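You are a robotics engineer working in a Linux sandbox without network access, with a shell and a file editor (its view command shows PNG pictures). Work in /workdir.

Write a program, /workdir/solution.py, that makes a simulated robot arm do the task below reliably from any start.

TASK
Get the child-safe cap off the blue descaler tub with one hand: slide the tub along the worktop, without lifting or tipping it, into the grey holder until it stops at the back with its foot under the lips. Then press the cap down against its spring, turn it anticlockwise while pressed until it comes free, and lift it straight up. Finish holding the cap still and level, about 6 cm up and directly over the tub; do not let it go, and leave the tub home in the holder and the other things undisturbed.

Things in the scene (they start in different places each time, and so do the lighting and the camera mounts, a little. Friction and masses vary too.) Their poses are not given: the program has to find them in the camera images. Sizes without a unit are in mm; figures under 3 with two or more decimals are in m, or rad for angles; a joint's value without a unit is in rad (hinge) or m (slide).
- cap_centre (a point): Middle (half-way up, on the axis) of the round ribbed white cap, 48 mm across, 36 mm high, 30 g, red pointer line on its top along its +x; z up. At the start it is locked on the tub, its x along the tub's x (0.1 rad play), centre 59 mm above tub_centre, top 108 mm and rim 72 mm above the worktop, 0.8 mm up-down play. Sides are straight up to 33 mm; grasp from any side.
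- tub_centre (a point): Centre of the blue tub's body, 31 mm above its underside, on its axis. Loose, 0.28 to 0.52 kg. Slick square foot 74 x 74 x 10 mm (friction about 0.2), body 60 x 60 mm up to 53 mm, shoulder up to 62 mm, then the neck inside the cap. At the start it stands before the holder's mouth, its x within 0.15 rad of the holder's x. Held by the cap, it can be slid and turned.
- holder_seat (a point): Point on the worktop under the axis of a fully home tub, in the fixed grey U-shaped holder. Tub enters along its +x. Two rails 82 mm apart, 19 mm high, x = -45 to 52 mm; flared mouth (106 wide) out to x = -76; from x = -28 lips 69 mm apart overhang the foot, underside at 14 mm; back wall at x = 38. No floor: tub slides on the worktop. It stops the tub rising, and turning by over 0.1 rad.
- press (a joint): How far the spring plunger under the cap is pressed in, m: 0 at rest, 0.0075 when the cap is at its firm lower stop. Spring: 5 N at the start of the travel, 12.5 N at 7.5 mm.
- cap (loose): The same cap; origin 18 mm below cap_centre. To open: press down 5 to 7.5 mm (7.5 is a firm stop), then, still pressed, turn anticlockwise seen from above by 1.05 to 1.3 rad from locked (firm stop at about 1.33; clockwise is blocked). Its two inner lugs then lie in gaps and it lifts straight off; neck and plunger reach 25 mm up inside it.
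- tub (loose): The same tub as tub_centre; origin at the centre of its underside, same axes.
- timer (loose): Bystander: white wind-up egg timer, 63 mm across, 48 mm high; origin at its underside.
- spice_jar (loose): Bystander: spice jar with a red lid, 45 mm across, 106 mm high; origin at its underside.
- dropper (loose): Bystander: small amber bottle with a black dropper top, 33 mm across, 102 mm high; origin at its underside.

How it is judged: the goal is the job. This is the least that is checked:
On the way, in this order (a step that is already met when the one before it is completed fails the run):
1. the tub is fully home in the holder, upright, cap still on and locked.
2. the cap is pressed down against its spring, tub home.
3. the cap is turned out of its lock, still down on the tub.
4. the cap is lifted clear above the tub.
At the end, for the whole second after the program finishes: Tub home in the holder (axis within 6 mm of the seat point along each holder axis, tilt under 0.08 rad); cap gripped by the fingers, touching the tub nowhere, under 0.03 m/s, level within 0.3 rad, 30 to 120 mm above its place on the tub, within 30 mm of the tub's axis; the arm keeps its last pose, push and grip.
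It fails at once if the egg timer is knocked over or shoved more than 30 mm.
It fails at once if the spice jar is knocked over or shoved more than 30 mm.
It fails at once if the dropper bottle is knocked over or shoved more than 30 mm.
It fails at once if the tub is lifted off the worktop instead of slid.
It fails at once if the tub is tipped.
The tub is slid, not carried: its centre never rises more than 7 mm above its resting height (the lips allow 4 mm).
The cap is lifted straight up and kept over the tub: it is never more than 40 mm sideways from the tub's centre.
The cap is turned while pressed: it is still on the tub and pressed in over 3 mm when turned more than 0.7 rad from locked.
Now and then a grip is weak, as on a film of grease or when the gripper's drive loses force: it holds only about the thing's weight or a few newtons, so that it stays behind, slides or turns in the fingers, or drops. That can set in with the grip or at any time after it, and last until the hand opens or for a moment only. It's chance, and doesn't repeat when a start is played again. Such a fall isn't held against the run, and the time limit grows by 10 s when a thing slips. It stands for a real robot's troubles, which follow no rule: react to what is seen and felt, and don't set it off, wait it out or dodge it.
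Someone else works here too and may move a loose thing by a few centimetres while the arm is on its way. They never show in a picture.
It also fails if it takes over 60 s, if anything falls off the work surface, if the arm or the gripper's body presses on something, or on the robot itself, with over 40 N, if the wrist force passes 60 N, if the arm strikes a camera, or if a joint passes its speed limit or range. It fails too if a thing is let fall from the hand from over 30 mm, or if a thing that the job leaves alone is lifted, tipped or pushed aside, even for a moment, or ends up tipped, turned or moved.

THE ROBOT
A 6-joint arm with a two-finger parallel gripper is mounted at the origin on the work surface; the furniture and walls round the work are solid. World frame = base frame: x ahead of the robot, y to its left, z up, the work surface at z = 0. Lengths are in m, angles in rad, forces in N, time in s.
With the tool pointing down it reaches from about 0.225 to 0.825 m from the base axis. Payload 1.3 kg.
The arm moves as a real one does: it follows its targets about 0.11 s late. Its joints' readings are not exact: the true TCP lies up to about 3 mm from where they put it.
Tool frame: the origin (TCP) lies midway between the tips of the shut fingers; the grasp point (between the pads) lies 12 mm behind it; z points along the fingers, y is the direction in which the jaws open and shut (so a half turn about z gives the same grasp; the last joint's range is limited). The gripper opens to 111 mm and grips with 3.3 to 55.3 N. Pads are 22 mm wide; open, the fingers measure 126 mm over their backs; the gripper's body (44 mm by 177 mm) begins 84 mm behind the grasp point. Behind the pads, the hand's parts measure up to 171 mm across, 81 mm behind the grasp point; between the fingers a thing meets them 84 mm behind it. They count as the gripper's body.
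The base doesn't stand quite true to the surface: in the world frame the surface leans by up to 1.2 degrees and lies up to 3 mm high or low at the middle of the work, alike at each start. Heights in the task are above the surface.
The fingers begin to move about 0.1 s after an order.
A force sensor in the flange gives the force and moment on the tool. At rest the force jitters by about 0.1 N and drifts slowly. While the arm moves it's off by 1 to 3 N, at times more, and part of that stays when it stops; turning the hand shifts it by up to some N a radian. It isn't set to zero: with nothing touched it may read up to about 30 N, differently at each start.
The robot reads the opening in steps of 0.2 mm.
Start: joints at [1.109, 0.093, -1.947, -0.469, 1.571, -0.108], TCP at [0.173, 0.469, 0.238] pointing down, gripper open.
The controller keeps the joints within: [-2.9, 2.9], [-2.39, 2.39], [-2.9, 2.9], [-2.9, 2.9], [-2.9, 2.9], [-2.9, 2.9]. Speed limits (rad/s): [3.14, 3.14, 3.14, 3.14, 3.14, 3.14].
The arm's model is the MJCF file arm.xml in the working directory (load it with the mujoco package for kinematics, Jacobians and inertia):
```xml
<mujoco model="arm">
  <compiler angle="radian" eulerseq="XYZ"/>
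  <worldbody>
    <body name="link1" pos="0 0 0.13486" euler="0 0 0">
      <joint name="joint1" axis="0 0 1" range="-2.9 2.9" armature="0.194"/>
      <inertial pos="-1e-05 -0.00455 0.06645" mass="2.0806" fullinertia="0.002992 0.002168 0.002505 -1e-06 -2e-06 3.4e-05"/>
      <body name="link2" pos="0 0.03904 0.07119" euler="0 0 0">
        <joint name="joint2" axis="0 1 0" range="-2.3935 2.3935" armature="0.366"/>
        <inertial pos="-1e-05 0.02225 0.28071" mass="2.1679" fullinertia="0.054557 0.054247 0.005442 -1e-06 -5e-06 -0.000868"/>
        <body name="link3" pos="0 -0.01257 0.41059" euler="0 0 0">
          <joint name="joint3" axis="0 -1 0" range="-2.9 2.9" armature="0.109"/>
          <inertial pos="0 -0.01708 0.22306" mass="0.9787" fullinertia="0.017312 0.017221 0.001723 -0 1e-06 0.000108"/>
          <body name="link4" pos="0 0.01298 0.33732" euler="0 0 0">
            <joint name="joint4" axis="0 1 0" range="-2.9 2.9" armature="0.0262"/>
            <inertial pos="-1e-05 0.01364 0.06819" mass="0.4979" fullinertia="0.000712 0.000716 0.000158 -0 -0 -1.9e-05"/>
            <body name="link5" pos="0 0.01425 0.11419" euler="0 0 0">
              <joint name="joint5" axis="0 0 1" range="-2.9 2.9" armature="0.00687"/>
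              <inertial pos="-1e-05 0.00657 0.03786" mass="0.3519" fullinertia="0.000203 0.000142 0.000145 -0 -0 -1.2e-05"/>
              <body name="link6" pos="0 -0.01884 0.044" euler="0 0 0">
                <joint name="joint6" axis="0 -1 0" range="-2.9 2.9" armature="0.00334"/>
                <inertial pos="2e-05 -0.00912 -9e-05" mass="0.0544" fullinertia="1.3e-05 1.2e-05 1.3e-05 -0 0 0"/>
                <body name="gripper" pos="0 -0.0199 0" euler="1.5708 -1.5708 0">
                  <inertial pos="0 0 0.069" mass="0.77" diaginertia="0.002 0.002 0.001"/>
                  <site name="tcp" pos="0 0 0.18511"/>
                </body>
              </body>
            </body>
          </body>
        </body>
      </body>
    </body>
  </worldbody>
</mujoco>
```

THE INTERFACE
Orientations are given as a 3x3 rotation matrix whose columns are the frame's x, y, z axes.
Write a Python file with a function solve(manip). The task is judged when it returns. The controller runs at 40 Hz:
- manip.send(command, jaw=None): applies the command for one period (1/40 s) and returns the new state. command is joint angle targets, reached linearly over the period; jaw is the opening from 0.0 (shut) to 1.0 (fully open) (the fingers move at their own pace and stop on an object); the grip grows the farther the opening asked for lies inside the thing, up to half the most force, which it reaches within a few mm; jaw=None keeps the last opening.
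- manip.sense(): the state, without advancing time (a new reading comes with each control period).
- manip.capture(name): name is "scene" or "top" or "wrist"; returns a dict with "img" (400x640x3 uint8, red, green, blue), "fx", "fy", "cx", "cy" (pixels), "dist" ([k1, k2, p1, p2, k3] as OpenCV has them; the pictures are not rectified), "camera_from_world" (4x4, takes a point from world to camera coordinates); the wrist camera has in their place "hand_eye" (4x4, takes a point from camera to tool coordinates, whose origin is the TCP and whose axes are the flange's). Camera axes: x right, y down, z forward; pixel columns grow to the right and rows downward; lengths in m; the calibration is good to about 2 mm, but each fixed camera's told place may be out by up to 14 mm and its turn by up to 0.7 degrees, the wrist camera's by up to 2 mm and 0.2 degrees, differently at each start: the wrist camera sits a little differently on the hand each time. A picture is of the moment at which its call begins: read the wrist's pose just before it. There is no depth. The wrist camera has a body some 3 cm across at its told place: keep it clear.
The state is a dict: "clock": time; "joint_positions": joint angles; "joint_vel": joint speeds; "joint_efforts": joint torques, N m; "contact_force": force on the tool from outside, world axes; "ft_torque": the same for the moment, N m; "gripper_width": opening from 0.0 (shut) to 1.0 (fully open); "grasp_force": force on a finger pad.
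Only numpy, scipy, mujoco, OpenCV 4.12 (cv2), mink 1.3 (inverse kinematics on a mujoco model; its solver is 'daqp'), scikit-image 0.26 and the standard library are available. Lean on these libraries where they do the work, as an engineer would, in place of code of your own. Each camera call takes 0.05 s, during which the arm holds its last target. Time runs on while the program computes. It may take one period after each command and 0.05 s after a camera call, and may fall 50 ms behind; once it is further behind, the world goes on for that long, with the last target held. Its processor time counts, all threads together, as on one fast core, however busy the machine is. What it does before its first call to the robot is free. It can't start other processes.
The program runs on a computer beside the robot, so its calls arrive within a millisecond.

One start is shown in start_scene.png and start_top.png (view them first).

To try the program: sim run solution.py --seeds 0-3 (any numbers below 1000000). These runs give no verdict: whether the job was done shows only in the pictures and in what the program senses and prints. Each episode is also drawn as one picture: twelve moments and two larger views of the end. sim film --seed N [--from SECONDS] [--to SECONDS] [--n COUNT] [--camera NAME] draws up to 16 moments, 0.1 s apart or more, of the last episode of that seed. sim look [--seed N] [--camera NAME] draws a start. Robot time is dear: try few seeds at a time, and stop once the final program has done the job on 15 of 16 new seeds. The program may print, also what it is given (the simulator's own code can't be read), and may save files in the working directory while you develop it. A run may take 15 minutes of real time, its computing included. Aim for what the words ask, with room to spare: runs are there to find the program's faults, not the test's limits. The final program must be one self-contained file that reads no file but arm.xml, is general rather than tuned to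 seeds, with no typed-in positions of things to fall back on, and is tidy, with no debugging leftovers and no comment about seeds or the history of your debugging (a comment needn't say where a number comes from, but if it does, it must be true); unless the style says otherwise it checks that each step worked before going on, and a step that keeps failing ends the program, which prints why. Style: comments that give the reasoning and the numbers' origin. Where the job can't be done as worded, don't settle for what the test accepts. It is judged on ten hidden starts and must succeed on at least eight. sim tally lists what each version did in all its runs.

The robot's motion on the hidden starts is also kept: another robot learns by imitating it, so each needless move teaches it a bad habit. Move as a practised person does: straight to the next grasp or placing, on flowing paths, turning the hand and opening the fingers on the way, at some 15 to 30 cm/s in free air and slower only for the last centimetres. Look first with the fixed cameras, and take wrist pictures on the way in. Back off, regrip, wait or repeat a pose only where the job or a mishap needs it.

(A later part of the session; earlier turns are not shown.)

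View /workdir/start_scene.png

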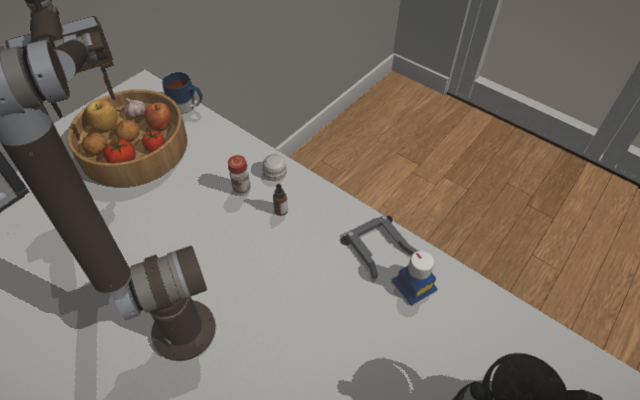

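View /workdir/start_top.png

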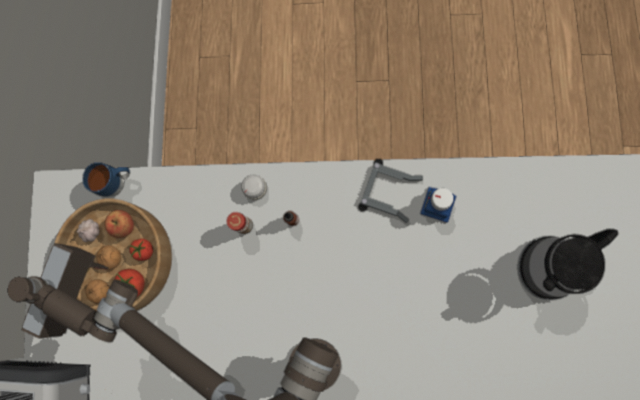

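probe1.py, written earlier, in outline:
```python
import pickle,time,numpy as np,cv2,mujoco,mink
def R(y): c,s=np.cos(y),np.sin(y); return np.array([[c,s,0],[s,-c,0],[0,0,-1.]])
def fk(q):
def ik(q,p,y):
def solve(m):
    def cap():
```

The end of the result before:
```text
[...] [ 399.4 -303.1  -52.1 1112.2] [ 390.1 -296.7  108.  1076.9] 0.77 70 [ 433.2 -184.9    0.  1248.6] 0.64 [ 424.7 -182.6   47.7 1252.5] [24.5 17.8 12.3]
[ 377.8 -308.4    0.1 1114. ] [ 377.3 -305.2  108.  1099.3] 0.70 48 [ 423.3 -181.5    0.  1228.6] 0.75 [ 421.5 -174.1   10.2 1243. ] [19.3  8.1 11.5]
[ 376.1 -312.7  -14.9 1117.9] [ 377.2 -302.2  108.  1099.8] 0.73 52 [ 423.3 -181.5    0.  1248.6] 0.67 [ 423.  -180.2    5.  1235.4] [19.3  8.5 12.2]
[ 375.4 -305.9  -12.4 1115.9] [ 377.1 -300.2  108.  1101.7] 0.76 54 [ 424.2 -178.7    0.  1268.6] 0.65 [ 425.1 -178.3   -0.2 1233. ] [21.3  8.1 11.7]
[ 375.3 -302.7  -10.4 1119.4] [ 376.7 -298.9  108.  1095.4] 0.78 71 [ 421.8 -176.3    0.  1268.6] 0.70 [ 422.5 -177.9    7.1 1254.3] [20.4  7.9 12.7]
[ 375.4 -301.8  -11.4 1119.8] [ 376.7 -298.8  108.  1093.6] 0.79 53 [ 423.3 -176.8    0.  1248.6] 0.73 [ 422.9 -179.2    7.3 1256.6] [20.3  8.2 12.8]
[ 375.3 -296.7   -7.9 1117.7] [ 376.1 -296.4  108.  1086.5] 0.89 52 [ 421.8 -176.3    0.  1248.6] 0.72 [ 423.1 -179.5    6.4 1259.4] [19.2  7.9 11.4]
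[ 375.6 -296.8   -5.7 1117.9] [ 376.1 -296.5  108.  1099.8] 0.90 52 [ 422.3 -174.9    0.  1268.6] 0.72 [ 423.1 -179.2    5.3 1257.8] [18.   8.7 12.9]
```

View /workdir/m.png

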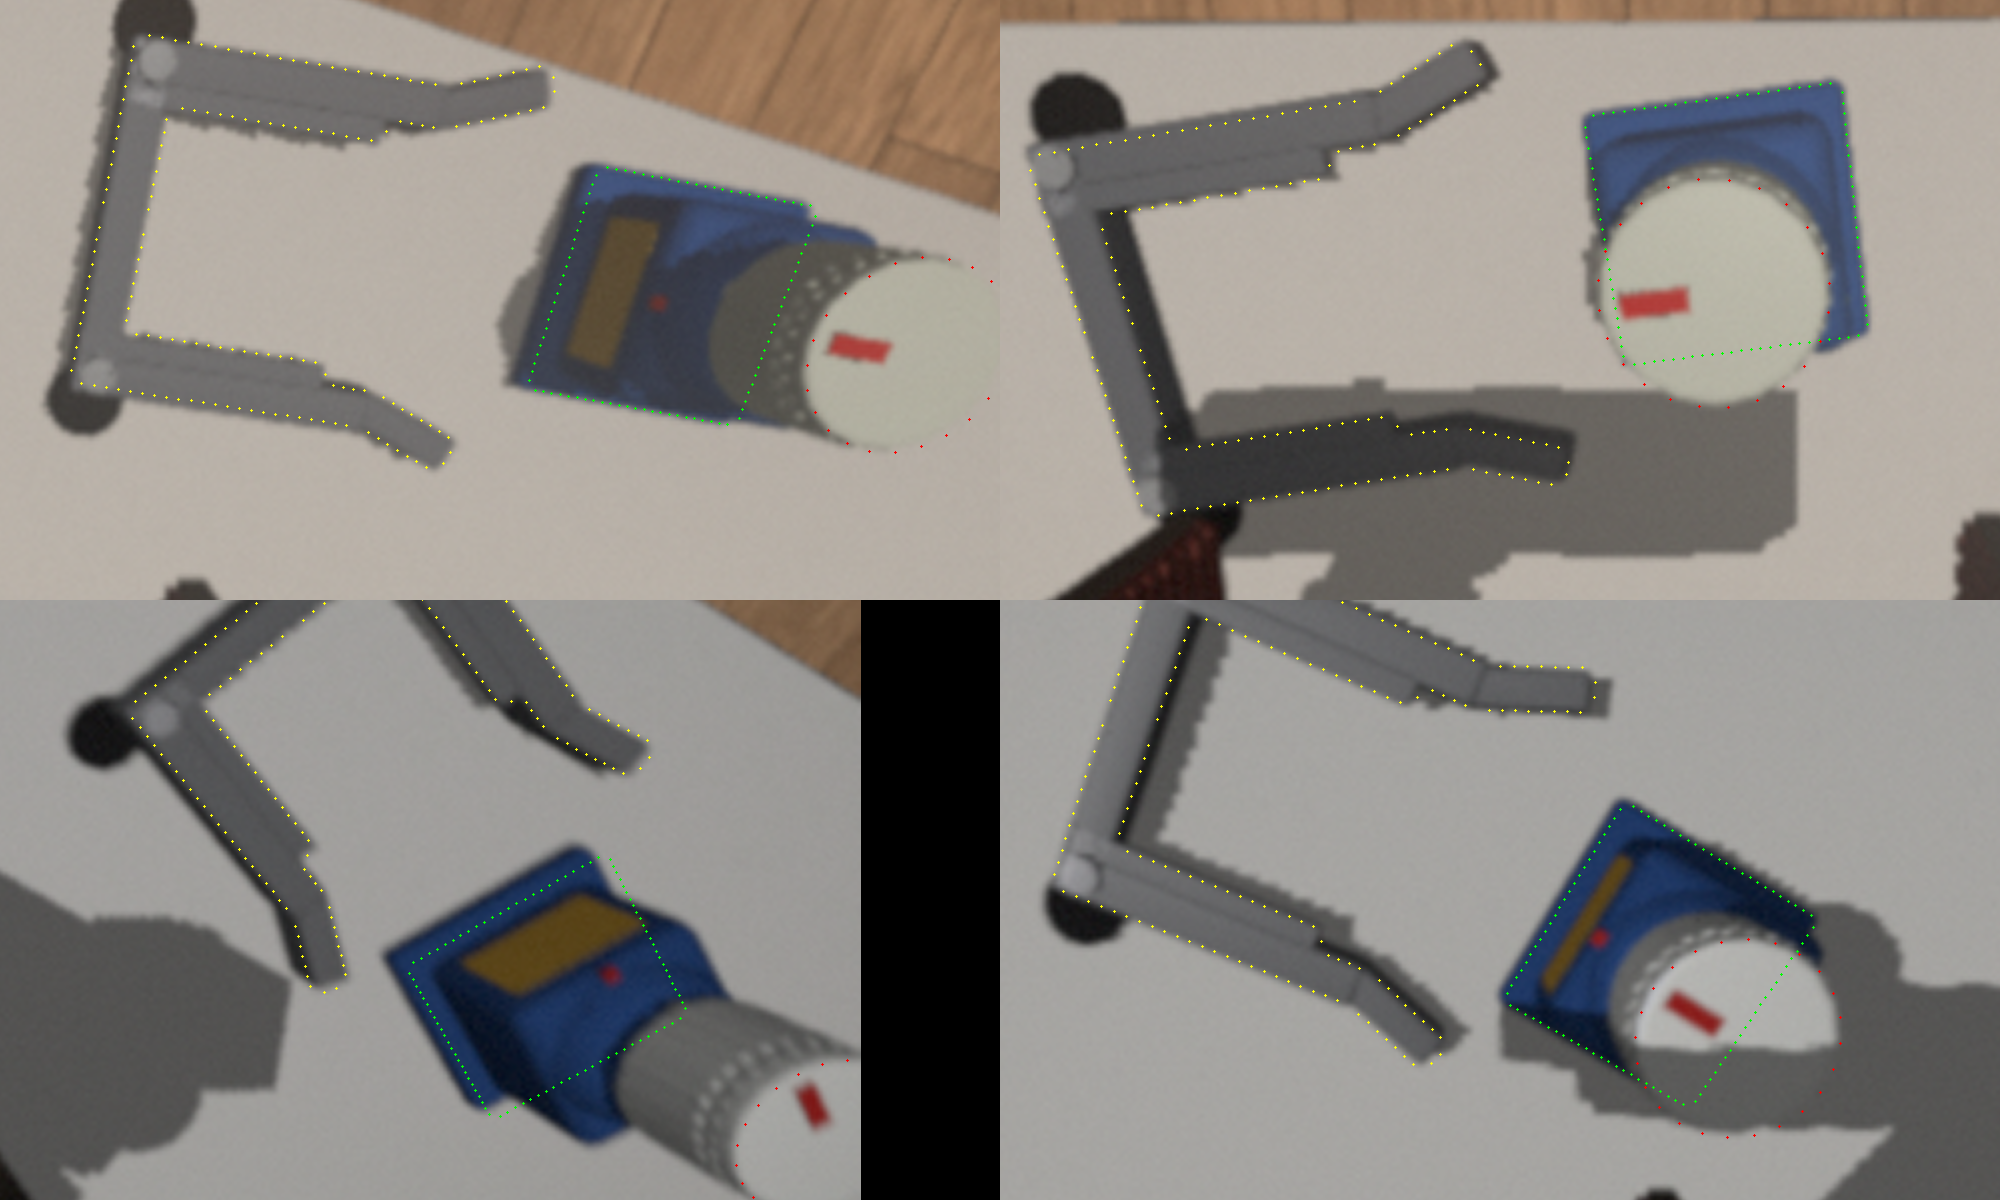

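```bash
cd /workdir; cat > solution.py <<'E'
"""Slide the descaler tub into its holder, then press, turn and lift off its child-safe cap.

One grasp does the whole job. The hand points down and takes the cap with its jaws
in line with the holder, so one pad pushes the tub and the push needs no friction.
The cameras give the poses; the wrist force finds the back wall and the spring's stop.

A pose is (x, y, z, yaw) in the world frame. Lengths are in m, angles in rad, forces in N.
"""
from collections import deque

import cv2
import mink
import mujoco
import numpy as np
from scipy.optimize import least_squares

# ---- Sizes from the task description ----
CAP_TOP, CAP_RIM, CAP_RADIUS = 0.108, 0.072, 0.024
FOOT_HALF, FOOT_TOP = 0.037, 0.010
BODY_HALF, BODY_TOP = 0.030, 0.053
RAIL_TOP = 0.019
HOME_X = 0.001          # tub's axis in the holder: back wall at 38 mm, less half the foot
JAW_SPAN = 0.111
PERIOD = 1 / 40
LAG = 0.11

# ---- Sizes read off wrist pictures ----
POINTER_RADIUS = 0.0125     # from the cap's axis to the middle of its red line
# Half the outline of the holder's top face. The inner side is as described; walls are 12 mm thick.
HOLDER_OUTLINE = 1e-3 * np.array([(52, 0), (52, 53), (-43, 53), (-71.7, 64.2), (-76, 53),
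                                  (-45, 41), (-28, 41), (-28, 34.5), (38, 34.5), (38, 0)])

# ---- Choices ----
GRIP_DEPTH = 0.026      # fingertips below the cap's top: 12 mm above the shoulder even when pressed
JAW_CLEAR = 0.072 / JAW_SPAN    # 12 mm of air on each side of the cap
CRUISE = 0.29           # m/s in free air
SLIDE_SPEED = 0.11
TOUCH_SPEED = 0.012     # the lag then carries the hand only 1.3 mm past a contact
SLIDE_LOAD = 2.0        # keeps the tub down, well short of the spring's 5 N preload
WALL_FORCE = 5.5        # above friction (1.5 N) plus the sensor's error in motion (3 N)
PRESS_FORCE = 13.5      # just past the spring's 12.5 N at the lower stop
OPEN_ANGLE = 1.19       # middle of the range from 1.05 rad to the stop at 1.33
LIFT_HEIGHT = 0.060
ATTEMPTS = 5


class Mishap(Exception):
    """A step did not work; the job goes on from a fresh grip."""


class Failure(Exception):
    """The job cannot go on."""


# ---------------------------------------------------------------- geometry

def wrap(angle):
    return (angle + np.pi) % (2 * np.pi) - np.pi


def ease(t):
    """Minimum-jerk blend from 0 to 1."""
    t = np.clip(t, 0, 1)
    return t ** 3 * (10 - 15 * t + 6 * t * t)


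def excess(value, band):
    """The part of a value that lies outside +-band."""
    return value - np.clip(value, -band, band)


def rot_z(yaw):
    c, s = np.cos(yaw), np.sin(yaw)
    return np.array([[c, -s, 0], [s, c, 0], [0, 0, 1.0]])


def place(pose, points):
    """Points given in the frame of a pose, in the world frame."""
    return np.asarray(points) @ rot_z(pose[3]).T + pose[:3]


def local(pose, points):
    """World points in the frame of a pose."""
    return (np.asarray(points) - pose[:3]) @ rot_z(pose[3])


def raised(pose, height):
    return pose + [0, 0, height, 0]


def square(half, z):
    return np.array([(half, half, z), (-half, half, z), (-half, -half, z), (half, -half, z)])


def ring(radius, z):
    angles = np.linspace(0, 2 * np.pi, 24, endpoint=False)
    return np.c_[radius * np.cos(angles), radius * np.sin(angles), np.full(len(angles), z)]


def outline_points(corners, spacing):
    """Points along an anticlockwise outline, clear of its corners, and their outward normals."""
    points, normals = [], []
    for a, b in zip(corners[:-1], corners[1:]):
        length = np.linalg.norm(b - a)
        count = max(1, int(length / spacing))
        points += [a + (b - a) * (i + 1) / (count + 1) for i in range(count)]
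        normals += [np.array([b[1] - a[1], a[0] - b[0], 0]) / length] * count
    return np.array(points), np.array(normals)


FOOT = np.r_[square(FOOT_HALF, 0), square(FOOT_HALF, FOOT_TOP)]
BODY = np.r_[square(BODY_HALF, FOOT_TOP), square(BODY_HALF, BODY_TOP)]
CAP = np.r_[ring(CAP_RADIUS, CAP_RIM), ring(CAP_RADIUS, CAP_TOP)]
FOOT_EDGE, FOOT_NORMAL = outline_points(square(FOOT_HALF, 0)[[0, 1, 2, 3, 0]], 0.003)
HOLDER_EDGE, HOLDER_NORMAL = (
    np.r_[half, half * [1, -1, 1]]
    for half in outline_points(np.insert(HOLDER_OUTLINE, 2, RAIL_TOP, axis=1), 0.004))


# ---------------------------------------------------------------- seeing

BLUE, RED = 0.07, 0.12      # colour ratios well above those of the grey worktop and the white cap


class View:
    """A calibrated picture. Its colours are kept as ratios, which shadows hardly change."""

    def __init__(self, shot, world_from_tool):
        if "hand_eye" in shot:
            pose = world_from_tool @ shot["hand_eye"]
        else:
            pose = np.linalg.inv(shot["camera_from_world"])
        self.rotation, self.centre = pose[:3, :3], pose[:3, 3]
        self.matrix = np.array([[shot["fx"], 0, shot["cx"]], [0, shot["fy"], shot["cy"]], [0, 0, 1.0]])
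        self.dist = np.asarray(shot["dist"], float)
        red, green, blue = (channel.astype(np.float32) for channel in cv2.split(shot["img"]))
        self.brightness = red + green + blue + 20    # the 20 keeps noise in black areas colourless
        self.blueness = (blue - red) / self.brightness
        self.redness = (red - green - np.abs(green - blue)) / self.brightness

    def project(self, points):
        """OpenCV's lens model, without the Jacobians that make projectPoints too slow for grids."""
        rays = (np.asarray(points) - self.centre) @ self.rotation
        x, y = rays[..., 0] / rays[..., 2], rays[..., 1] / rays[..., 2]
        k1, k2, p1, p2, k3 = self.dist
        r2 = x * x + y * y
        radial = 1 + r2 * (k1 + r2 * (k2 + r2 * k3))
        u = x * radial + 2 * p1 * x * y + p2 * (r2 + 2 * x * x)
        v = y * radial + 2 * p2 * x * y + p1 * (r2 + 2 * y * y)
        return np.stack([u, v], -1) * self.matrix.diagonal()[:2] + self.matrix[:2, 2]

    def on_plane(self, pixels, z):
        """World points at height z that the pixels show."""
        flat = cv2.undistortPoints(np.asarray(pixels, float).reshape(-1, 1, 2), self.matrix, self.dist)
        rays = np.c_[flat[:, 0], np.ones(len(flat))] @ self.rotation.T
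        return self.centre + rays * ((z - self.centre[2]) / rays[:, 2:])

    def sample(self, image, points):
        """An image's values at a 2-D array of world points."""
        return cv2.remap(image, self.project(points).astype(np.float32), None, cv2.INTER_LINEAR,
                         borderMode=cv2.BORDER_REPLICATE)

    def paint(self, pose, solids):
        """Mask of convex solids, given as (corners, value); later ones cover earlier ones."""
        mask = np.zeros(self.brightness.shape, np.uint8)
        for corners, value in solids:
            pixels = np.clip(self.project(place(pose, corners)), -2000, 2000)
            cv2.fillConvexPoly(mask, cv2.convexHull((16 * pixels).astype(np.int32)), value, shift=4)
        return mask


def find_pointers(view, z):
    """Poses of a cap's top face, at height z, that would explain a red patch shaped like the pointer.

    The pointer is used because the white cap itself can be as bright as the worktop.
    A line has two ends, so each patch gives two poses.
    """
    count, labels, stats, _ = cv2.connectedComponentsWithStats((view.redness > RED).astype(np.uint8))
    poses = []
    for label in range(1, count):
        left, top, width, height, area = stats[label]
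        if not 4 <= area <= 1200:
            continue
        window = np.s_[max(top - 2, 0):top + height + 2, max(left - 2, 0):left + width + 2]
        rows, cols = np.nonzero(cv2.dilate((labels[window] == label).astype(np.uint8), np.ones((3, 3))))
        rows, cols = rows + window[0].start, cols + window[1].start
        redness = view.redness[rows, cols]
        weights = np.clip(redness / max(np.percentile(redness, 90), RED) - 0.15, 0, 0.6)
        points = view.on_plane(np.c_[cols, rows], z)[:, :2]
        spread, axes = np.linalg.eigh(np.cov(points.T, aweights=weights, bias=True))
        breadth, length = np.sqrt(12 * np.abs(spread))      # of a rectangle with this spread
        if 0.010 < length < 0.022 and 0.003 < breadth < 0.7 * length:      # it is about 15 x 5 mm
            middle = np.average(points, 0, weights)
            for way in (axes[:, 1], -axes[:, 1]):
                poses.append(np.r_[middle - POINTER_RADIUS * way, z, np.arctan2(way[1], way[0])])
    return poses


def find_cap_on_tub(view, z):
    """Pose of the cap's top face: the pointer that has a tub's worth of blue under it, or None."""
    def blue_share(cap):
        expected = view.paint(raised(cap, -CAP_TOP), [(FOOT, 1), (BODY, 1), (CAP, 0)]) > 0
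        return np.count_nonzero(view.blueness[expected] > BLUE) / max(np.count_nonzero(expected), 100)

    caps = find_pointers(view, z)
    shares = [blue_share(cap) for cap in caps]
    return caps[np.argmax(shares)] if caps and max(shares) > 0.35 else None


def find_cap_near(view, expected, reach):
    """Pose of the cap's top face within reach of where it is expected, or None."""
    caps = find_pointers(view, expected[2])
    gaps = [np.linalg.norm(cap[:2] - expected[:2]) for cap in caps]
    return caps[np.argmin(gaps)] if caps and min(gaps) < reach else None


def fit_edges(pose, points, normals, offsets):
    """Shift and turn a pose so that its edge points move out by the offsets seen, outliers aside."""
    levers = np.c_[normals[:, :2], np.cross(points, normals)[:, 2]]
    # The small second term holds still any direction that the visible edges do not fix.
    levers, offsets = np.r_[levers, np.diag([0.1, 0.1, 0.005])], np.r_[offsets, 0, 0, 0] * 1e3
    step = least_squares(lambda p: levers @ p - offsets, np.zeros(3), lambda p: levers.copy(),
                         loss="soft_l1", f_scale=0.4, x_scale=[1, 1, 20], max_nfev=10).x / 1e3
    return np.r_[place(pose, [step[0], step[1], 0]), pose[3] + step[2]]


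def fit_tub(view, tub):
    """Refine the tub's pose on the line where the blue of its foot ends; None if too little shows."""
    for reach in (0.010, 0.005):
        points = FOOT_EDGE.copy()
        # A side that faces the camera ends at its lower edge, any other at its upper edge.
        facing = np.sum((local(tub, view.centre) - points) * FOOT_NORMAL, 1) > 0
        points[:, 2] = np.where(facing, 0, FOOT_TOP)
        steps = np.linspace(-reach, reach, 33)
        probes = place(tub, points[:, None] + steps[:, None] * FOOT_NORMAL[:, None])
        profile = view.sample(view.blueness, probes)
        hidden = view.sample(view.paint(tub, [(BODY, 1), (CAP, 1)]), probes)[:, 12:].any(1)
        inside, outside = np.percentile(profile, 85, axis=1), profile[:, -3:].mean(1)
        above = profile - (inside + outside)[:, None] / 2
        last = len(steps) - 1 - np.argmax(above[:, ::-1] > 0, 1)
        rows = np.nonzero(~hidden & (inside > BLUE) & (inside - outside > BLUE) & (outside < BLUE)
                          & (last < len(steps) - 1))[0]
        if len(rows) < 15:
            return None
        inner, outer = above[rows, last[rows]], above[rows, last[rows] + 1]
        offsets = steps[last[rows]] + (steps[1] - steps[0]) * inner / (inner - outer)
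        tub = fit_edges(tub, points[rows], FOOT_NORMAL[rows], offsets)
    return tub


def find_holder(view, guess, reach, turn, cell):
    """The holder's pose within `reach` and `turn` of a guess, or None.

    The picture is flattened onto the plane of the holder's top, in cells of size `cell`, and
    searched for the outline. Only the edges' directions count, hardly their strength or sign,
    since the holder's shadow can be the same grey as the holder.
    """
    log_grey = np.log(view.brightness)
    shifts, size = int(reach / cell), int(0.105 / cell) + 1
    ticks = np.arange(-shifts - size, shifts + size + 1) * cell
    grid = np.stack([*np.meshgrid(ticks, ticks), np.full((len(ticks),) * 2, RAIL_TOP)], -1)
    flat = view.sample(log_grey, place(guess, grid))
    dx, dy = (cv2.Sobel(flat, cv2.CV_32F, *order, scale=1 / 8) for order in ((1, 0), (0, 1)))
    strength = np.hypot(dx, dy)
    scale = strength * (strength + 0.03) + 1e-9
    # Cosine and sine of twice the gradient's angle: the same for either sign of an edge.
    cosines, sines = (np.lib.stride_tricks.sliding_window_view(part / scale, (2 * shifts + 1,) * 2)
                      for part in (dx * dx - dy * dy, 2 * dx * dy))
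    holder, best = None, 0.35       # a true match scores about 0.7
    for yaw in np.linspace(-turn, turn, 2 * int(turn / (15 * cell)) + 3):
        cols, rows = (np.rint(HOLDER_EDGE @ rot_z(yaw).T / cell).astype(int) + size).T[:2]
        angles = 2 * (np.arctan2(HOLDER_NORMAL[:, 1], HOLDER_NORMAL[:, 0]) + yaw).astype(np.float32)
        scores = (np.tensordot(np.cos(angles), cosines[rows, cols], 1)
                  + np.tensordot(np.sin(angles), sines[rows, cols], 1)) / len(angles)
        if scores.max() > best:
            best = scores.max()
            row, col = np.unravel_index(scores.argmax(), scores.shape)
            holder = np.r_[place(guess, [(col - shifts) * cell, (row - shifts) * cell, 0]), guess[3] + yaw]
    if holder is None:
        return None
    steps = np.linspace(-2 * cell, 2 * cell, 25)
    profile = view.sample(log_grey, place(holder, HOLDER_EDGE[:, None] + steps[:, None] * HOLDER_NORMAL[:, None]))
    slope = np.abs(profile[:, 4:] - profile[:, :-4])
    peak = slope.argmax(1)
    good = (slope.max(1) > 0.04) & (peak > 0) & (peak < slope.shape[1] - 1)
    return fit_edges(holder, HOLDER_EDGE[good], HOLDER_NORMAL[good], steps[2:-2][peak[good]])


def triangulate(sightings, z):
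    """The point where sight lines (eye, point) meet, and the largest miss.

    The height is drawn weakly towards z, so one line is enough.
    """
    rows, values = [[0, 0, 0.1]], [0.1 * z]
    for eye, point in sightings:
        slope = (point - eye)[:2] / (point - eye)[2]
        rows += list(np.c_[np.eye(2), -slope])
        values += list(point[:2] - slope * point[2])
    meeting = np.linalg.lstsq(rows, values, rcond=None)[0]
    return meeting, np.abs(rows @ meeting - values).max()


# ---------------------------------------------------------------- moving and feeling

class Arm:
    """Steers the downward-pointing hand by pose, and reads the wrist force against a tare."""

    def __init__(self, manip):
        self.manip = manip
        self.config = mink.Configuration(mujoco.MjModel.from_xml_path("arm.xml"))
        self.task = mink.FrameTask("tcp", "site", position_cost=1.0, orientation_cost=1.0)
        self.readings = deque(maxlen=4)
        self.bias = np.zeros(3)
        self.jaw = 1.0
        self.take(manip.sense())
        self.joints = np.array(self.state["joint_positions"])
        self.target = self.pose.copy()

    def take(self, state):
        self.state = state
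        self.config.update(np.array(state["joint_positions"]))
        self.tool = self.config.get_transform_frame_to_world("tcp", "site").as_matrix()
        self.pose = np.r_[self.tool[:3, 3], np.arctan2(self.tool[1, 0], self.tool[0, 0])]
        # The sensor's offset turns with the hand, so it is kept in tool axes.
        self.readings.append(self.tool[:3, :3].T @ state["contact_force"])

    def tare(self):
        self.bias = np.mean(self.readings, 0)

    @property
    def force(self):
        """Force on the hand in world axes, over the last two periods."""
        return self.tool[:3, :3] @ (np.mean(list(self.readings)[-2:], 0) - self.bias)

    @property
    def opening(self):
        return self.state["gripper_width"] * JAW_SPAN

    def step(self, target=None):
        """One control period towards the target pose, or at the last one."""
        if target is not None:
            self.target = np.array(target)
            pointing_down = mink.SO3.from_matrix(rot_z(target[3]) @ np.diag([1.0, -1.0, -1.0]))
            self.task.set_target(mink.SE3.from_rotation_and_translation(pointing_down, self.target[:3]))
            self.config.update(self.joints)
            for _ in range(2):
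                self.config.integrate_inplace(mink.solve_ik(self.config, [self.task], 1.0, "daqp", 1e-6), 1.0)
            self.joints = self.config.q.copy()
        self.take(self.manip.send(self.joints, self.jaw))

    def hold(self, duration):
        for _ in range(round(duration / PERIOD)):
            self.step()

    def move(self, goal, duration):
        start = self.target
        for blend in blends(duration):
            self.step(start + blend * (goal - start))

    def look(self, camera="wrist"):
        self.take(self.manip.sense())
        return View(self.manip.capture(camera), self.tool)


def blends(duration):
    """An eased 0-to-1 ramp, one value per control period."""
    count = max(1, round(duration / PERIOD))
    return ease(np.arange(1, count + 1) / count)


# ---------------------------------------------------------------- the job

class Job:
    def __init__(self, arm):
        self.arm = arm
        self.cap = None             # pose of the cap's top face
        self.holder = None          # pose of the seat
        self.tub_yaw = None
        self.surface = 0.0          # height of the worktop under the tub
        self.cap_lines, self.holder_lines = [], []
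        self.cap_in_hand = None     # the cap's top face in the frame of the hand's pose

    # -- looking

    def survey(self):
        """Rough poses from a fixed camera: good to 3 cm, enough to set off."""
        for camera in ("top", "scene"):
            view = self.arm.look(camera)
            cap = find_cap_on_tub(view, CAP_TOP)
            tub = None if cap is None else fit_tub(view, raised(cap, -CAP_TOP))
            if tub is None:
                continue
            # The tub stands before the mouth, so the seat is at least 76 + 37 mm ahead of it.
            holder = find_holder(view, np.r_[place(tub, [0.155, 0, 0]), tub[3]], 0.065, 0.3, 0.002)
            if holder is not None:
                self.cap, self.tub_yaw, self.holder = raised(tub, CAP_TOP), tub[3], holder
                return
        raise Failure("the fixed cameras do not show the tub and its holder")

    def sight_holder(self, view):
        reach = 0.012 if self.holder_lines else 0.045
        holder = find_holder(view, self.holder, reach, 0.04, 0.0015)
        if holder is not None:
            self.holder_lines.append((view.centre, place(holder, [0, 0, RAIL_TOP])))
            self.holder = holder

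    def sight_tub(self, view):
        """Update cap and tub from a wrist picture; sight lines from several places give the height."""
        cap = find_cap_on_tub(view, self.surface + CAP_TOP)
        if cap is None:
            return False
        self.cap_lines.append((view.centre, cap[:3]))
        point, miss = triangulate(self.cap_lines, cap[2])
        if miss > 0.002 or abs(point[2] - CAP_TOP) > 0.010:     # someone has moved the tub
            self.cap_lines, point = self.cap_lines[-1:], cap[:3]
        self.cap, self.surface = np.r_[point, cap[3]], point[2] - CAP_TOP
        self.holder[2] = self.surface
        tub = fit_tub(view, raised(self.cap, -CAP_TOP))
        self.tub_yaw = cap[3] if tub is None else tub[3]
        return True

    def held_cap(self):
        """Where the cap's top is if it has not slipped in the fingers."""
        return np.r_[place(self.arm.pose, self.cap_in_hand[:3]), self.arm.pose[3] + self.cap_in_hand[3]]

    def note_cap_in_hand(self, cap):
        self.cap = cap
        self.cap_in_hand = np.r_[local(self.arm.pose, cap[:3]), wrap(cap[3] - self.arm.pose[3])]

    def grip_pose(self):
        """Jaws in line with the tub's x, which leaves the last joint ample room for the turn."""
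        return np.r_[self.cap[:2], self.cap[2] - GRIP_DEPTH, wrap(self.tub_yaw - np.pi / 2)]

    # -- steps

    def reach(self):
        """One curve over the bystanders and down round the cap, steered by wrist pictures."""
        arm = self.arm
        start, planned = arm.target, self.grip_pose()
        # A cubic Bezier curve with both inner points 11 cm above the grip: it stays 8 cm above
        # the tallest bystander and is nearly vertical by the time the fingers are level with the cap.
        t = np.linspace(0, 1, 400)[:, None]
        curve = (1 - t) ** 3 * start + 3 * t * (1 - t) * raised(planned, 0.11) + t ** 3 * planned
        along = np.r_[0, np.cumsum(np.linalg.norm(np.diff(curve[:, :3], axis=0), axis=1))]
        looks = [0.30, 0.15, 0.045]     # path left at each picture; the last is just above the cap
        done, speed, shift, drift = 0.0, 0.0, np.zeros(4), np.zeros(4)
        while done < along[-1] or np.abs(wanted[:3]).max() > 0.0005:
            left = along[-1] - done
            if looks and left < looks[0]:
                looks.pop(0)
                view = arm.look()
                seen = self.sight_tub(view)
                if looks:
                    self.sight_holder(view)
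                elif not seen:
                    raise Failure("the wrist camera does not show the cap")
            # Corrections are blended in by a critically damped filter, so the path has no kinks.
            wanted = self.grip_pose() - planned - shift
            drift += (64 * wanted - 16 * drift) * PERIOD
            shift += drift * PERIOD
            limit = min(CRUISE, np.sqrt(2 * 0.17 * left) + 0.004)
            if left < 0.06 and np.linalg.norm(wanted[:2]) > 0.012:     # get over a moved cap first
                limit = 0.0
            speed += np.clip(limit - speed, -0.8 * PERIOD, 0.6 * PERIOD)
            done = min(done + speed * PERIOD, along[-1])
            if not looks and np.linalg.norm(wanted[:2]) < 0.004:
                arm.jaw = JAW_CLEAR
            arm.step(np.array([np.interp(done, along, axis) for axis in curve.T]) + shift)

    def grip(self):
        """Close on the cap and see how it sits in the hand."""
        arm = self.arm
        arm.jaw = 0.030 / JAW_SPAN      # well inside the cap, for the full grip
        firm = 0
        for _ in range(round(1.5 / PERIOD)):
            arm.step()
            if arm.opening > 2 * CAP_RADIUS + 0.008:      # the last moments with nothing touched
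                arm.tare()
            firm = firm + 1 if arm.state["grasp_force"] > 18 else 0
            if firm == 3:
                break
        self.check_grip()
        cap = find_cap_near(arm.look(), np.r_[arm.pose[:2], self.cap[2:]], 0.010)
        if cap is None:
            raise Mishap("the cap is not between the pads")
        self.note_cap_in_hand(cap)

    def check_grip(self):
        if abs(self.arm.opening - 2 * CAP_RADIUS) > 0.005:
            raise Mishap("the fingers are not on the cap")
        if self.arm.state["grasp_force"] < 12:
            raise Mishap("the grip is weak")

    def slide_home(self):
        """Line the tub up while setting off, and slide it in until the back wall is felt."""
        arm, holder = self.arm, self.holder
        start = arm.target
        x0, y0, _ = local(holder, self.cap[:3])
        turn = wrap(holder[3] - self.tub_yaw)
        # A tub far off the centre line is brought most of the way across before it goes forward.
        lining_up = max(0.55, abs(y0) / 0.04, abs(turn) / 0.4)
        x, speed, give, clock = x0, 0.0, np.zeros(3), 0.0
        while True:
            clock += PERIOD
            force = arm.force @ rot_z(holder[3])
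            to_go = HOME_X - local(holder, self.held_cap()[:3])[0]
            if -force[0] > (WALL_FORCE if to_go < 0.006 else 2 * WALL_FORCE):
                break
            if x > HOME_X + 0.012:
                raise Mishap("the back wall was not felt")
            self.check_grip()
            limit = np.clip(np.sqrt(2 * 0.15 * max(HOME_X - 0.002 - x, 0)), TOUCH_SPEED, SLIDE_SPEED)
            speed = min(speed + 0.25 * PERIOD, limit) if clock > lining_up - 0.55 else 0.0
            x += speed * PERIOD
            # Yield to the rails, and follow the leaning worktop by keeping a light load on it.
            give[1] += 0.002 * excess(force[1], 3.0) * PERIOD
            give[2] = np.clip(give[2] + 0.0008 * (force[2] - SLIDE_LOAD) * PERIOD, -0.004, 0.004)
            blend = ease(clock / lining_up)
            arm.step(start + np.r_[rot_z(holder[3]) @ ([x - x0, -y0 * blend, 0] + give), turn * blend])
        if to_go > 0.006:
            raise Mishap(f"the tub stuck {to_go * 1e3:.0f} mm short of the seat")
        self.tub_yaw = holder[3]
        # Take back the lead that the target has over the hand, so the tub only leans on the wall.
        lead = local(holder, arm.target[:3])[0] - local(holder, arm.pose[:3])[0]
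        arm.move(arm.target - np.r_[rot_z(holder[3])[:, 0] * lead, 0], 0.15)

    def press(self):
        """Push the cap down to its lower stop."""
        arm = self.arm
        top, speed = arm.pose[2], 0.0
        while arm.force[2] < PRESS_FORCE:
            travel = top - arm.pose[2]
            if travel > 0.015 or (travel > 0.007 and arm.force[2] < 5):
                raise Mishap("the fingers slid down the cap")
            self.check_grip()
            speed = min(speed + 0.1 * PERIOD, 0.016 if arm.force[2] < 8 else 0.008)
            arm.step(raised(arm.target, -speed * PERIOD))

    def turn(self, angle):
        """Turn the pressed cap about its own axis, at a fixed height."""
        arm = self.arm
        start = arm.target
        axis = place(start, self.cap_in_hand[:3] * [1, 0, 0])
        for blend in blends(0.4 + abs(angle) / 1.3):
            arm.step(np.r_[axis + rot_z(blend * angle) @ (start[:3] - axis), start[3] + blend * angle])
            self.check_grip()
            if arm.force[2] < 5:
                raise Mishap("the cap slid up in the fingers")
        arm.hold(LAG)

    def unlock(self):
        self.press()
        self.turn(OPEN_ANGLE - wrap(self.cap_in_hand[3] + self.arm.target[3] - self.tub_yaw))
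        cap = find_cap_near(self.arm.look(), self.held_cap(), 0.010)
        print("turned", cap, self.held_cap(), self.tub_yaw)

    def lift(self):
        arm = self.arm
        start = arm.target
        height = self.surface + CAP_TOP + LIFT_HEIGHT - self.held_cap()[2]
        for blend in blends(1.5):
            arm.step(raised(start, blend * height))
            self.check_grip()
            if arm.force[2] < -8:
                raise Mishap("the cap is caught")
        arm.hold(0.2)
        cap = find_cap_near(self.arm.look(), self.held_cap(), 0.010)
        print("lifted", cap, self.held_cap())

    def run(self):
        self.survey()
        self.reach()
        self.grip()
        self.slide_home()
        self.arm.look()
        self.unlock()
        self.lift()


def solve(manip):
    cv2.setNumThreads(1)
    try:
        Job(Arm(manip)).run()
    except (Failure, Mishap) as failure:
        print(f"Stopped: {failure}.")
E
cat > mkdev.py <<'E'
import sys
src=open('solution.py').read()
src+='''

import pickle,time,traceback
_solve=solve
_L={'log':[],'shots':[],'ev':[]}
class Rec:
    def __init__(s,m): s.m=m; s.phase=''
    def sense(s): return s.m.sense()
    def send(s,q,jaw=None):
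        jaw=FAULT(s,jaw)
        st=s.m.send(q,jaw);_L['log'].append((s.phase,np.array(q),jaw,st));return st
    def capture(s,n):
        st=s.m.sense();c=s.m.capture(n);_L['shots'].append((s.phase,n,st,c));return c
def FAULT(s,jaw): return jaw
def _wrap(name):
    f=getattr(Job,name)
    def g(self,*a,**k):
        r=self.arm.manip;old=r.phase;r.job=self
        if not name.startswith('sight'): r.phase=name
        try: return f(self,*a,**k)
        finally:
            r.phase=old
            if name.startswith('sight') or name in('survey','grip'): _L['ev'].append('%s t=%.2f cap %s tubyaw %s holder %s inhand %s'%(name,self.arm.state['clock'],*[None if v is None else np.round(np.array(v)*1e3,1) for v in (self.cap,self.tub_yaw,self.holder,self.cap_in_hand)]))
    setattr(Job,name,g)
for _n in ('survey','sight_tub','sight_holder','reach','grip','slide_home','press','turn','unlock','lift','release','set_down','regrip','recover'):
    if hasattr(Job,_n): _wrap(_n)
def solve(m):
    np.set_printoptions(suppress=True,precision=4,linewidth=200)
    try: _solve(Rec(m))
    except Exception: traceback.print_exc(file=__import__('sys').stdout)
    f=f'data/r_{time.time():.3f}.pkl';print(f);pickle.dump(_L,open(f,'wb'))
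'''
if len(sys.argv)>1: src+=open(sys.argv[1]).read()
open('dev.py','w').write(src)
E
cat > show.py <<'E'
import sys,pickle,numpy as np,cv2
from probe1 import fk
np.set_printoptions(precision=1,suppress=True,linewidth=220,sign=' ')
d=pickle.load(open(sys.argv[1],'rb'));k=int(sys.argv[2]) if len(sys.argv)>2 else 2
print('\n'.join(d['ev']))
L=d['log'];b=np.zeros(3);bt=b
for ph,q,j,s in L:
    if ph=='grip' and s['gripper_width']>.056/.111: R=fk(s['joint_positions'])[:3,:3];b=R.T@s['contact_force'];bt=R.T@s['ft_torque']
    if ph=='slide_home':break
def P(T): return np.r_[T[:3,3]*1e3,np.arctan2(T[1,0],T[0,0])*100]
for i,(ph,q,j,s) in enumerate(L):
    if i%(k*4 if ph=='reach' else k): continue
    T=fk(s['joint_positions']);R=T[:3,:3]
    print('%-6.6s %.2f'%(ph,s['clock']),P(T),P(fk(q))-P(T),'F',s['contact_force']-R@b,'M',(s['ft_torque']-R@bt)*100,'w%.1f g%.0f'%(s['gripper_width']*111,s['grasp_force']))
w=[c['img'][...,::-1] for p,n,s,c in d['shots']][-12:]
while len(w)%3: w.append(w[0]*0)
cv2.imwrite('m.png',np.vstack([np.hstack(w[i:i+3]) for i in range(0,len(w),3)]))
E
python mkdev.py; sim run dev.py --seeds 1; python show.py $(ls data/r_*|tail -1)
```

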